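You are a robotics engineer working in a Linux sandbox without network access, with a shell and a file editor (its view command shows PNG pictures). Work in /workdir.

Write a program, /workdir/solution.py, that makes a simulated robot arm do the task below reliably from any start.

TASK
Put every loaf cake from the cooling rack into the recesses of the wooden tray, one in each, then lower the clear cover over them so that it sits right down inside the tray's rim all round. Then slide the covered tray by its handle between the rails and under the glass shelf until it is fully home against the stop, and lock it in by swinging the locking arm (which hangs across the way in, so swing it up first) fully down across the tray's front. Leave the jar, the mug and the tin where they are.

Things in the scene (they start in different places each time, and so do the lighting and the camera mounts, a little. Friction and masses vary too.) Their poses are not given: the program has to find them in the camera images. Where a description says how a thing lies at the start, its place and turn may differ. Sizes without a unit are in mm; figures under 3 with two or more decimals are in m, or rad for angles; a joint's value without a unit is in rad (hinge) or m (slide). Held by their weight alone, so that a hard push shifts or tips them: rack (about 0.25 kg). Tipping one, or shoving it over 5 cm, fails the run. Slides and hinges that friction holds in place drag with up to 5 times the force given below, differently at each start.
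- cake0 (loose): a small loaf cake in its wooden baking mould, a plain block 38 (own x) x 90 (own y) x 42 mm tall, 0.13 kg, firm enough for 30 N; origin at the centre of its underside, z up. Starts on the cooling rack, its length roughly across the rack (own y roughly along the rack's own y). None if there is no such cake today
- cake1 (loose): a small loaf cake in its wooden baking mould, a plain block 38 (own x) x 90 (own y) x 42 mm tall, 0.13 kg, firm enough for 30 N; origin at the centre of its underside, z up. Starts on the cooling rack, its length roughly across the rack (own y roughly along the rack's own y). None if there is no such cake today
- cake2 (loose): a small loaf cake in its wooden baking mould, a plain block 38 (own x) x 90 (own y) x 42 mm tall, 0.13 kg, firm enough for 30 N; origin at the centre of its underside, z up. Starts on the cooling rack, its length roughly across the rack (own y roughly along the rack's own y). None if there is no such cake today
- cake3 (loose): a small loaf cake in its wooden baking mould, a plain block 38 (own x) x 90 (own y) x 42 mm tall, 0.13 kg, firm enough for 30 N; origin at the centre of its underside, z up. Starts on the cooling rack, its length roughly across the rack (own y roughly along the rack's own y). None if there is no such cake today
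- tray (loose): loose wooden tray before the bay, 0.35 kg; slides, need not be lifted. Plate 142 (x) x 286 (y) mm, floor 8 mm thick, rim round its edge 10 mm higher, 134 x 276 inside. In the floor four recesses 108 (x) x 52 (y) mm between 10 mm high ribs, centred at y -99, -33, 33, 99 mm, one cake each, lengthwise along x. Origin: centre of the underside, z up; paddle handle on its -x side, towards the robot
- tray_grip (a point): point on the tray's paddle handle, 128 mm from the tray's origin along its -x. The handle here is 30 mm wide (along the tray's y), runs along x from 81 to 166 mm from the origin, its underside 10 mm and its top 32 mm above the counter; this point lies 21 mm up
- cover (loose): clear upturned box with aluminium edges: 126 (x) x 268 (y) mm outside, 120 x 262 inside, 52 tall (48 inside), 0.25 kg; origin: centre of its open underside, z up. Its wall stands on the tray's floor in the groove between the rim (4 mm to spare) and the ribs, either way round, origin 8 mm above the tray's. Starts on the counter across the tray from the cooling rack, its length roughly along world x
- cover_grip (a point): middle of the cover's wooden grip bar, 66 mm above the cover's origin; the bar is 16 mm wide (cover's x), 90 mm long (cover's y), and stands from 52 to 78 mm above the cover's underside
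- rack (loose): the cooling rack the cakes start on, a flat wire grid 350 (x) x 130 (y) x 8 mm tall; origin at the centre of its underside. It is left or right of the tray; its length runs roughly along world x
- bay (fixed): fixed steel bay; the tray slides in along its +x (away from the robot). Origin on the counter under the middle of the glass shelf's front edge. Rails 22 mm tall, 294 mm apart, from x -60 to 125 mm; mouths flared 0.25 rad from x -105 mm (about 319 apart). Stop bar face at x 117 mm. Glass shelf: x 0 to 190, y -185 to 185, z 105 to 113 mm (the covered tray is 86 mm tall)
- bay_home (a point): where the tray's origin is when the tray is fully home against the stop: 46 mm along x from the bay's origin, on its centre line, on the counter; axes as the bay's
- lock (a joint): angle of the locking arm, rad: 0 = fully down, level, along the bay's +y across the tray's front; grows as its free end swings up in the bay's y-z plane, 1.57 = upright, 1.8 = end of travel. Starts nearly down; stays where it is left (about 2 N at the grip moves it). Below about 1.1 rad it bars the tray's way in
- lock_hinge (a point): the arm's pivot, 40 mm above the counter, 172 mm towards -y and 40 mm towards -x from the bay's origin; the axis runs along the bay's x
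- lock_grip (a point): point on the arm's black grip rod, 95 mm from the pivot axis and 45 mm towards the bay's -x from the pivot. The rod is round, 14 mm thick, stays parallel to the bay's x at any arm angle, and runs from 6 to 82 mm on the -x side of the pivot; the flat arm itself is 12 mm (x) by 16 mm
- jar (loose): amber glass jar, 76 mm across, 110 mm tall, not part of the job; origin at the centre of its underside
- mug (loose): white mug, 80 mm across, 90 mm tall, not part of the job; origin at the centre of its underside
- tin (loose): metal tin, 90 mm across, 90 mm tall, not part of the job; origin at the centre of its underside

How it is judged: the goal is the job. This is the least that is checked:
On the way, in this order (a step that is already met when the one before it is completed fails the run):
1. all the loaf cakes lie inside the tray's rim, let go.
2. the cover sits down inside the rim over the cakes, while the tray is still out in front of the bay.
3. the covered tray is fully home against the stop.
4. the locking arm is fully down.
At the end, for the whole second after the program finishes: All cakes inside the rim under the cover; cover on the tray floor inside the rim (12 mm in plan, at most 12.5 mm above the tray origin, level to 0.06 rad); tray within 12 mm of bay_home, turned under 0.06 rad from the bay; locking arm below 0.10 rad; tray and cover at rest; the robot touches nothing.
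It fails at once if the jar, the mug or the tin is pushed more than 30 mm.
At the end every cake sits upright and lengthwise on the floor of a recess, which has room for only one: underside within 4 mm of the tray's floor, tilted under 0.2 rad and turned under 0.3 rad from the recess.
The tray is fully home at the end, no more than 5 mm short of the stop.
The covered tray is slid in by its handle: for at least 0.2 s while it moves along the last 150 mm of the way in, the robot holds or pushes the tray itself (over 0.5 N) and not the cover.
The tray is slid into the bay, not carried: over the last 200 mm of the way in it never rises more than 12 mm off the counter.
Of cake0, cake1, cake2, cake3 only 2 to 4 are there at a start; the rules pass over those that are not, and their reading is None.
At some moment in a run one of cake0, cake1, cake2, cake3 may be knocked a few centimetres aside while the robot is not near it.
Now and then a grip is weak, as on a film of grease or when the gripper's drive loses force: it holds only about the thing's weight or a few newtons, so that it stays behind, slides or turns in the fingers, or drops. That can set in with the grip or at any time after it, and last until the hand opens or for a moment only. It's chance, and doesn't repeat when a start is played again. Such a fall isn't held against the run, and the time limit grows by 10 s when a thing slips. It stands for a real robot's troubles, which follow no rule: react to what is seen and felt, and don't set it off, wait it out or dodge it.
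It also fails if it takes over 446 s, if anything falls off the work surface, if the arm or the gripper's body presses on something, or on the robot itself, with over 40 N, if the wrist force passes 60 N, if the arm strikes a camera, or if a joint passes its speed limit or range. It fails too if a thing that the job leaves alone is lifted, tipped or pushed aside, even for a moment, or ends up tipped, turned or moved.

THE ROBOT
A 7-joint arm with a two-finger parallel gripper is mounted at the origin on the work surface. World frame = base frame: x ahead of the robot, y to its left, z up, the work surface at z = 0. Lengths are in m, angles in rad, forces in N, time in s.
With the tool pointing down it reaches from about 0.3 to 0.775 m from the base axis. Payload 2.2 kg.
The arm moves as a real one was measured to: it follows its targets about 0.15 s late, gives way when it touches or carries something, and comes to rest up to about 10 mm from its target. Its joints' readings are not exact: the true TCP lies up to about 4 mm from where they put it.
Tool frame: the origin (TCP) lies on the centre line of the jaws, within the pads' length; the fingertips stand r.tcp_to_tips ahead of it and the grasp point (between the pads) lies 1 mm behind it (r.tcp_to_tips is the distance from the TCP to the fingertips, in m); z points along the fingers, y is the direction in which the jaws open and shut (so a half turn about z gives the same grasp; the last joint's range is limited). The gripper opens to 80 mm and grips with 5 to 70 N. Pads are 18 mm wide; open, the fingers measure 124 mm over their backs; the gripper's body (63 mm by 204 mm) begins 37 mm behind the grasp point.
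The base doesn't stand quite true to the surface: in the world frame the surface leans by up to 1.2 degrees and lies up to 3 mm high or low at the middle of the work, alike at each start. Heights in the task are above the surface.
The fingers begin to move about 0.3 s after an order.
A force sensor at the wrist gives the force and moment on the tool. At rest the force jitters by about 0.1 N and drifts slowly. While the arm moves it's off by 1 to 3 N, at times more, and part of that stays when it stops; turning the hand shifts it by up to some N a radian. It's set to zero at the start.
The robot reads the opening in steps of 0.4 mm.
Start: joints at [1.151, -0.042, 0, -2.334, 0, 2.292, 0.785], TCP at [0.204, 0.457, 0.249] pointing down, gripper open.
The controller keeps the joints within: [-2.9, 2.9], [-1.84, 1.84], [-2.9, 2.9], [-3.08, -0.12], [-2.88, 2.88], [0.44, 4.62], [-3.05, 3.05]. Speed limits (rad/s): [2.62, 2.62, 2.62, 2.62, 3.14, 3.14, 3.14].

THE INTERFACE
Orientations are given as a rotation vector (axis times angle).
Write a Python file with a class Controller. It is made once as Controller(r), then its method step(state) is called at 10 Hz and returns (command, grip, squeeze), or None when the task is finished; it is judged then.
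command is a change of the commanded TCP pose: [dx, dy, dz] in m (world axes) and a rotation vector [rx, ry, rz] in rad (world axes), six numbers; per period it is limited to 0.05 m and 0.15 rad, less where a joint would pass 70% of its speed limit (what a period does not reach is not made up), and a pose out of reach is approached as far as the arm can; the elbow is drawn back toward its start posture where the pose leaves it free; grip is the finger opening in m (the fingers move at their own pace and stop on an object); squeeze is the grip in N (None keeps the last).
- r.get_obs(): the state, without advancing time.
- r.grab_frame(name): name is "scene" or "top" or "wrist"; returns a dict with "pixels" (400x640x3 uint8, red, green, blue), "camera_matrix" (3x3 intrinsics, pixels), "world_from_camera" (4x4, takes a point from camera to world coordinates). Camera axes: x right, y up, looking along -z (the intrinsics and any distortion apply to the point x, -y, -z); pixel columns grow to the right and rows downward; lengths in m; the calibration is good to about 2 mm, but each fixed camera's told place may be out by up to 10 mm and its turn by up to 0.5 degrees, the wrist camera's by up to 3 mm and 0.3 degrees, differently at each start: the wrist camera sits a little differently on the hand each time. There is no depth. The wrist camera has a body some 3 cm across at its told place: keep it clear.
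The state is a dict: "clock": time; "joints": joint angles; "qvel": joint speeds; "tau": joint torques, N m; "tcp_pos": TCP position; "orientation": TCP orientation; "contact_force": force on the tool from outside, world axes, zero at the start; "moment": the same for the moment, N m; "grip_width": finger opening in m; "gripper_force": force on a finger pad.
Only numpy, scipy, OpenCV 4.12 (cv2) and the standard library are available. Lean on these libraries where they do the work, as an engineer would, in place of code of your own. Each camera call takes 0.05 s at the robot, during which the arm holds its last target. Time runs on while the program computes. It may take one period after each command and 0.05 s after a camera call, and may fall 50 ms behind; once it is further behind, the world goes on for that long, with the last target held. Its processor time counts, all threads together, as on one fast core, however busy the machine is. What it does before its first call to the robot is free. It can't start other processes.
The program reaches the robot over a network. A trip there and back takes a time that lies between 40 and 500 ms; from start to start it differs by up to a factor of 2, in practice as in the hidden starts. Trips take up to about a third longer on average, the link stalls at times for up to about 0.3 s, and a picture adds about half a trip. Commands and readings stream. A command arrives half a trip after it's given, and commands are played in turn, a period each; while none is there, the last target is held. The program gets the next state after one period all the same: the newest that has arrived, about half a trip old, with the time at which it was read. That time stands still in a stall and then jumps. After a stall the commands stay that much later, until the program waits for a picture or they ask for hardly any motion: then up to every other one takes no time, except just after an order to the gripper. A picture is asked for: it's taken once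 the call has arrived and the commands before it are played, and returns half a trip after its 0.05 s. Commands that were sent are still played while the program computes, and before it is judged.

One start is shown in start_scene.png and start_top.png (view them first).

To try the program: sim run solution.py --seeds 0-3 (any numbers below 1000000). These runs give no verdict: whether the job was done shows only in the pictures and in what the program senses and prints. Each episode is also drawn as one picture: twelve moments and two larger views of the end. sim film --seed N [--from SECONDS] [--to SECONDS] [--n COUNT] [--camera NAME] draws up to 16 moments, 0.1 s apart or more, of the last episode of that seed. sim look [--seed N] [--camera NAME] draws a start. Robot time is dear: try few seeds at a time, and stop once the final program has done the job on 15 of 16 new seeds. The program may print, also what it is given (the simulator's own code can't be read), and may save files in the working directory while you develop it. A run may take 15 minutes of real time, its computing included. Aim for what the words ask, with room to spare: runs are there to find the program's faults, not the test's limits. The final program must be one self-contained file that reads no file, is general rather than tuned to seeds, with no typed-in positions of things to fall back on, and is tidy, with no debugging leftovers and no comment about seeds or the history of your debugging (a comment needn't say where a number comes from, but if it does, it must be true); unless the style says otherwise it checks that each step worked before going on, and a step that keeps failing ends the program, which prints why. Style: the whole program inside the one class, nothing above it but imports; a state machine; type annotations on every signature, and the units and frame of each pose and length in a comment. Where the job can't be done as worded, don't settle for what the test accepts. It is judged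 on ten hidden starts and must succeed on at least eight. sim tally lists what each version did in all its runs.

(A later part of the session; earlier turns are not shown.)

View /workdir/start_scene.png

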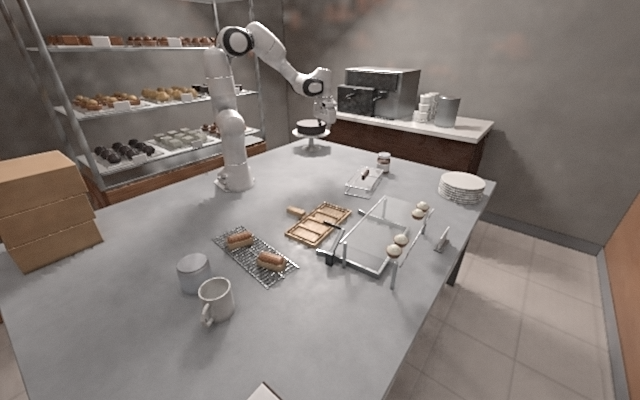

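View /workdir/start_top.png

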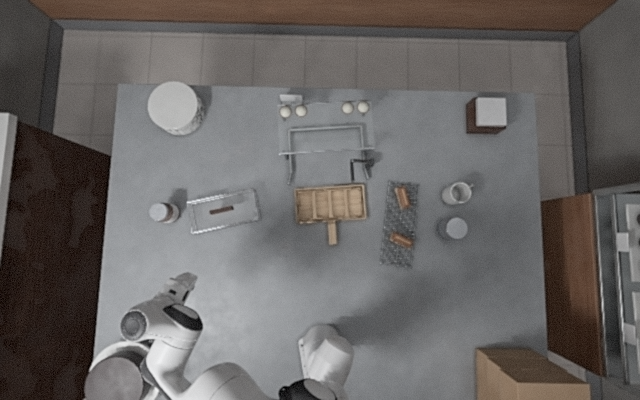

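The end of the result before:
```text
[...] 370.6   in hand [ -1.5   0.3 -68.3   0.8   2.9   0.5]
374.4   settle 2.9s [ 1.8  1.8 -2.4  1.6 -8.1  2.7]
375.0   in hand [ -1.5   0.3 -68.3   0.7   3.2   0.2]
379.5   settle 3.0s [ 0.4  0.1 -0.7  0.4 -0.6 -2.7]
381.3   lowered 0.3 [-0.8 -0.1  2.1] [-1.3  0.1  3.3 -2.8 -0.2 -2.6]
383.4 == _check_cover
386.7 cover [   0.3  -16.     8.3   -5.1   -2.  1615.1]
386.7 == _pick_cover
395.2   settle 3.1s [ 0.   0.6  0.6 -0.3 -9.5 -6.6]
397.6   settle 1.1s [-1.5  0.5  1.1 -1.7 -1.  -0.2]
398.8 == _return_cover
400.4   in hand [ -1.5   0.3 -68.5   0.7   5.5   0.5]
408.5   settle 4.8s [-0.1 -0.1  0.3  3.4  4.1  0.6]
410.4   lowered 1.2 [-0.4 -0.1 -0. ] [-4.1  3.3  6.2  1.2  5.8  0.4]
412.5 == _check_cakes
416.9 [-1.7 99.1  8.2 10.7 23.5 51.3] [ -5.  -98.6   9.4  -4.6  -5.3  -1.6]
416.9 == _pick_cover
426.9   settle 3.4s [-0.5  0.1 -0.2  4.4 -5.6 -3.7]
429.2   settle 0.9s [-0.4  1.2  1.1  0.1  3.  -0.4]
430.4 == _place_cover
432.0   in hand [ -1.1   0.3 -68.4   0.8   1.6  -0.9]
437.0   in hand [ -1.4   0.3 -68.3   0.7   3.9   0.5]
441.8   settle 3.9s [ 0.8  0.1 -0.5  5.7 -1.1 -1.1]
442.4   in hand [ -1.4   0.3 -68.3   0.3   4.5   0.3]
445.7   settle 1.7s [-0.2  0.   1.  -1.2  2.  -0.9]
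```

```bash
cd /workdir && python3 - <<'E'
import pickle,numpy as np
np.set_printoptions(precision=2,suppress=True,linewidth=200)
L,F=pickle.load(open('data/694106.pkl','rb'))
for st,aim,h,op,cur in [l for l in L if 36<=l[0]['clock']<=55][::2]:
    print('%.1f'%st['clock'],aim[[0,1,2,5]],((h-aim)*1000).round(0),st['joints'],np.abs(st['qvel']).max().round(2),np.abs(st['qvel']).argmax()+1)
E
```

```text
36.0 [0.56 0.1  0.18 3.03] [  4. -83.  -2.   4.   7. 151.] [-0.03  0.24  0.04 -2.17  0.01  2.42 -2.38] 0.15 1
36.3 [0.56 0.1  0.18 3.03] [  5. -53.   1.  -0.  10. 159.] [ 0.01  0.24  0.06 -2.16  0.01  2.42 -2.34] 0.2 7
36.5 [0.56 0.1  0.18 3.03] [  6. -35.   2.  -2.  11. 159.] [ 0.04  0.24  0.07 -2.15  0.01  2.41 -2.31] 0.12 7
37.4 [0.56 0.1  0.18 2.97] [ 12. -29.   3.  -3.  10. 221.] [ 0.04  0.25  0.07 -2.15  0.01  2.41 -2.3 ] 0.0 2
37.6 [0.55 0.1  0.18 2.84] [ 23. -28.   7.  -3.  10. 350.] [ 0.04  0.25  0.07 -2.15  0.01  2.41 -2.3 ] 0.0 6
37.8 [0.53 0.09 0.17 2.71] [ 33. -26.  10.  -2.   7. 456.] [ 0.04  0.25  0.06 -2.15  0.01  2.41 -2.28] 0.26 7
38.0 [0.53 0.09 0.17 2.64] [ 33. -28.   6.  -0.  -5. 438.] [ 0.05  0.25  0.06 -2.16  0.01  2.41 -2.2 ] 0.51 7
38.2 [0.53 0.09 0.17 2.64] [ 23. -29.  -1.   5. -25. 314.] [ 0.06  0.24  0.04 -2.18  0.02  2.41 -2.08] 0.6 7
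38.4 [0.53 0.09 0.17 2.64] [ 12. -28.  -2.  11. -28. 160.] [ 0.07  0.23  0.03 -2.21  0.02  2.41 -1.98] 0.36 7
39.0 [0.52 0.08 0.17 2.64] [ 20. -14.  -2.  11. -28. 159.] [ 0.08  0.21  0.02 -2.23  0.02  2.42 -1.93] 0.0 6
39.2 [0.51 0.06 0.17 2.64] [ 30.   4.  -2.  11. -28. 158.] [ 0.08  0.21  0.02 -2.23  0.02  2.42 -1.93] 0.02 3
39.4 [0.5  0.04 0.17 2.64] [ 36.  15.  -3.  13. -29. 152.] [ 0.08  0.21  0.02 -2.23  0.02  2.42 -1.93] 0.08 4
39.6 [0.5  0.04 0.17 2.64] [ 28.  -3.  -4.  20. -30. 132.] [ 0.07  0.19 -0.01 -2.27  0.02  2.43 -1.94] 0.18 4
39.8 [0.5  0.04 0.17 2.64] [ 19. -17.  -3.  20. -29. 131.] [ 0.06  0.16 -0.02 -2.3   0.02  2.44 -1.97] 0.14 4
40.6 [0.49 0.05 0.17 2.6 ] [ 19. -42.  -4.  17. -27. 173.] [ 0.04  0.14 -0.03 -2.34  0.03  2.45 -2.  ] 0.0 5
40.8 [0.47 0.08 0.18 2.5 ] [ 38. -69.  -9.  17. -27. 270.] [ 0.04  0.14 -0.03 -2.34  0.03  2.45 -2.  ] 0.0 3
41.0 [0.44 0.12 0.19 2.35] [  66. -109.  -18.   16.  -30.  420.] [ 0.04  0.13 -0.02 -2.34  0.03  2.45 -2.  ] 0.13 7
41.2 [0.41 0.17 0.19 2.19] [  88. -135.  -24.   16.  -34.  541.] [ 0.06  0.1  -0.   -2.38  0.03  2.45 -1.91] 0.64 7
41.4 [0.38 0.21 0.2  2.02] [ 102. -151.  -28.   19.  -33.  621.] [ 0.09  0.05  0.03 -2.43  0.03  2.45 -1.76] 1.09 7
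41.6 [0.34 0.26 0.21 1.85] [ 102. -146.  -27.   23.  -25.  636.] [ 0.16 -0.03  0.08 -2.51  0.04  2.45 -1.5 ] 1.35 7
41.8 [0.31 0.31 0.22 1.69] [ 100. -145.  -26.   17.  -11.  640.] [ 0.22 -0.12  0.15 -2.57  0.06  2.45 -1.22] 1.16 7
42.0 [0.28 0.35 0.23 1.52] [ 102. -147.  -26.    2.   -4.  637.] [ 0.27 -0.18  0.22 -2.61  0.09  2.45 -0.95] 1.36 7
42.2 [0.24 0.4  0.24 1.36] [ 106. -150.  -28.   -8.   -3.  661.] [ 0.33 -0.21  0.29 -2.62  0.11  2.44 -0.71] 1.41 7
42.4 [0.22 0.43 0.24 1.23] [  91. -135.  -24.  -17.   -5.  599.] [ 0.4  -0.24  0.37 -2.62  0.14  2.42 -0.39] 1.42 7
42.6 [0.21 0.45 0.25 1.16] [  72. -112.  -18.  -25.  -10.  509.] [ 0.45 -0.25  0.44 -2.59  0.15  2.4  -0.12] 1.46 7
42.8 [0.21 0.45 0.25 1.16] [ 37. -70.  -5. -33. -21. 350.] [ 0.5  -0.25  0.51 -2.54  0.15  2.37  0.17] 1.2 7
43.7 [0.22 0.43 0.24 1.19] [ -6.  -8.   6.  -3. -25. 110.] [ 0.57 -0.19  0.53 -2.46  0.14  2.34  0.49] 0.0 1
43.9 [0.24 0.4  0.23 1.24] [-30.  27.  15.  -3. -25.  53.] [ 0.57 -0.19  0.52 -2.46  0.14  2.34  0.49] 0.07 3
44.1 [0.28 0.35 0.22 1.32] [-57.  71.  26.  -4. -22. -29.] [ 0.59 -0.19  0.5  -2.46  0.13  2.34  0.49] 0.25 3
44.3 [0.31 0.3  0.21 1.39] [-71.  95.  28.   7.  -1. -84.] [ 0.6  -0.19  0.42 -2.49  0.12  2.34  0.41] 0.6 7
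44.5 [0.34 0.25 0.2  1.47] [ -73.   98.   27.   25.   19. -102.] [ 0.6  -0.2   0.31 -2.55  0.11  2.35  0.24] 0.9 7
44.7 [0.37 0.21 0.19 1.54] [ -71.   93.   27.   29.   13. -100.] [ 0.59 -0.21  0.19 -2.61  0.09  2.38  0.06] 0.95 7
44.9 [0.39 0.18 0.18 1.58] [-59.  72.  24.  26.   3. -70.] [ 0.56 -0.22  0.08 -2.65  0.07  2.42 -0.14] 0.97 7
45.1 [0.4  0.17 0.18 1.6 ] [-37.  32.  20.  17.  -8. -12.] [ 0.51 -0.21 -0.02 -2.67  0.04  2.46 -0.34] 0.95 7
45.3 [0.4  0.17 0.18 1.6 ] [-15.  -6.  11.  11. -15.  52.] [ 0.47 -0.18 -0.09 -2.67  0.03  2.5  -0.5 ] 0.67 7
45.5 [0.4  0.17 0.18 1.6 ] [ -2. -24.   5.   9. -17.  92.] [ 0.45 -0.15 -0.12 -2.65  0.03  2.51 -0.6 ] 0.37 7
46.2 [0.41 0.17 0.18 1.6 ] [ -6. -30.   2.  10. -15. 122.] [ 0.44 -0.13 -0.13 -2.64  0.03  2.52 -0.64] 0.0 7
46.4 [0.43 0.17 0.18 1.6 ] [-26. -30.   2.  10. -15. 122.] [ 0.44 -0.13 -0.13 -2.64  0.03  2.52 -0.64] 0.0 3
46.5 [0.45 0.17 0.18 1.6 ] [-45. -31.   3.   8. -16. 122.] [ 0.44 -0.13 -0.13 -2.64  0.03  2.52 -0.64] 0.06 4
46.8 [0.46 0.17 0.18 1.6 ] [-40. -32.   6.  -4. -14. 123.] [ 0.43 -0.1  -0.13 -2.6   0.03  2.52 -0.66] 0.26 4
47.0 [0.46 0.17 0.18 1.6 ] [-18. -32.   6. -13.  -8. 126.] [ 0.42 -0.05 -0.13 -2.54  0.03  2.52 -0.67] 0.31 4
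47.2 [0.46 0.17 0.18 1.6 ] [ 11. -30.   2. -18.   1. 127.] [ 0.41  0.   -0.12 -2.48  0.03  2.52 -0.68] 0.2 4
48.4 [0.44 0.17 0.17 1.62] [ 24. -30.   4. -18.   1. 114.] [ 0.39  0.03 -0.11 -2.46  0.03  2.52 -0.68] 0.0 4
48.6 [0.43 0.17 0.17 1.63] [ 37. -29.   7. -18.   1. 103.] [ 0.39  0.03 -0.11 -2.46  0.03  2.52 -0.68] 0.02 3
48.8 [0.42 0.17 0.17 1.64] [ 42. -27.   5.  -8.   2. 100.] [ 0.39  0.03 -0.1  -2.47  0.03  2.52 -0.69] 0.1 4
49.0 [0.42 0.17 0.16 1.64] [ 29. -27.  10.  -9.   8. 111.] [ 0.39  0.02 -0.09 -2.49  0.03  2.52 -0.69] 0.15 4
49.2 [0.42 0.17 0.13 1.64] [ 14. -28.  35. -46.  19. 122.] [ 0.38 -0.   -0.08 -2.53  0.03  2.52 -0.7 ] 0.17 4
49.4 [0.43 0.17 0.1  1.64] [  4. -29.  65. -97.  32. 129.] [ 0.38 -0.02 -0.08 -2.55  0.03  2.52 -0.7 ] 0.05 7
49.6 [0.43 0.17 0.08 1.64] [  -2.  -31.   74. -113.   31.  131.] [ 0.38  0.   -0.08 -2.56  0.05  2.52 -0.73] 0.25 2
49.8 [0.43 0.17 0.08 1.64] [ -4. -33.  52. -80.  17. 131.] [ 0.37  0.08 -0.07 -2.54  0.1   2.54 -0.77] 0.5 2
50.0 [0.43 0.17 0.08 1.64] [  0. -34.  20. -29.   0. 132.] [ 0.35  0.19 -0.06 -2.49  0.14  2.55 -0.82] 0.43 2
50.6 [0.43 0.17 0.07 1.64] [  8. -32.   7.  -5. -12. 133.] [ 0.32  0.25 -0.03 -2.45  0.16  2.55 -0.85] 0.01 1
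50.9 [0.43 0.17 0.07 1.64] [  8. -32.  12.  -5. -12. 133.] [ 0.32  0.25 -0.03 -2.45  0.16  2.55 -0.85] 0.0 3
51.0 [0.43 0.17 0.07 1.64] [  8. -32.  12.  -4. -13. 133.] [ 0.32  0.25 -0.03 -2.45  0.16  2.55 -0.85] 0.02 3
51.3 [0.43 0.17 0.07 1.64] [  6. -32.   8.   3. -14. 133.] [ 0.31  0.26 -0.03 -2.45  0.16  2.55 -0.85] 0.06 2
51.5 [0.43 0.17 0.07 1.64] [  5. -32.   4.   5. -14. 133.] [ 0.31  0.27 -0.02 -2.45  0.16  2.56 -0.85] 0.03 3
51.6 [0.43 0.17 0.07 1.64] [  6. -32.   4.   4. -15. 133.] [ 0.3   0.27 -0.02 -2.45  0.16  2.56 -0.85] 0.03 1
51.8 [0.43 0.17 0.07 1.64] [  6. -32.   4.   4. -16. 132.] [ 0.3   0.27 -0.01 -2.45  0.16  2.56 -0.85] 0.02 3
52.1 [0.43 0.17 0.07 1.64] [  6. -31.   4.   4. -17. 132.] [ 0.29  0.27 -0.01 -2.45  0.16  2.56 -0.85] 0.02 1
52.2 [0.43 0.17 0.07 1.64] [  6. -31.   4.   4. -18. 131.] [ 0.29  0.27 -0.   -2.45  0.16  2.56 -0.85] 0.02 1
52.5 [0.43 0.17 0.07 1.64] [  6. -31.   4.   4. -19. 131.] [ 0.29  0.27  0.   -2.45  0.16  2.56 -0.85] 0.02 1
52.6 [0.43 0.17 0.07 1.64] [  6. -31.   4.   4. -20. 131.] [ 0.28  0.27  0.   -2.45  0.16  2.56 -0.85] 0.02 3
52.9 [0.43 0.17 0.07 1.64] [  6. -31.   4.   4. -20. 131.] [ 0.28  0.27  0.01 -2.45  0.16  2.56 -0.85] 0.02 1
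53.1 [0.43 0.17 0.07 1.64] [  6. -31.   4.   4. -21. 130.] [ 0.28  0.27  0.01 -2.45  0.16  2.56 -0.85] 0.02 1
53.2 [0.43 0.17 0.07 1.64] [  6. -31.   4.   4. -22. 130.] [ 0.28  0.27  0.01 -2.45  0.16  2.56 -0.85] 0.01 1
53.5 [0.43 0.17 0.07 1.64] [  2. -14.   3.   1. -13.  74.] [ 0.29  0.28  0.04 -2.45  0.17  2.57 -0.76] 0.78 7
53.7 [0.43 0.17 0.07 1.64] [-2.  3.  1. -1. -4. 39.] [ 0.32  0.28  0.05 -2.45  0.17  2.59 -0.68] 0.06 7
53.8 [0.43 0.17 0.07 1.64] [-1. -1.  1. -1. -2. 30.] [ 0.31  0.28  0.04 -2.44  0.17  2.59 -0.68] 0.02 1
54.0 [0.43 0.17 0.07 1.64] [-1. -1.  1. -1. -2. 28.] [ 0.31  0.28  0.04 -2.44  0.17  2.59 -0.68] 0.0 7
54.3 [0.43 0.17 0.07 1.64] [-1. -1.  1. -1. -2. 27.] [ 0.31  0.28  0.04 -2.44  0.17  2.59 -0.68] 0.0 7
54.5 [0.43 0.17 0.07 1.64] [-0. -1.  1. -1.  0. 11.] [ 0.31  0.28  0.04 -2.44  0.17  2.59 -0.66] 0.1 7
54.7 [0.43 0.17 0.07 1.64] [-0. -1.  0. -1.  2.  2.] [ 0.31  0.29  0.04 -2.44  0.17  2.59 -0.65] 0.02 7
54.9 [0.42 0.17 0.06 1.64] [ 1. -1.  9. -1.  2.  0.] [ 0.31  0.29  0.04 -2.44  0.17  2.59 -0.65] 0.01 7
```

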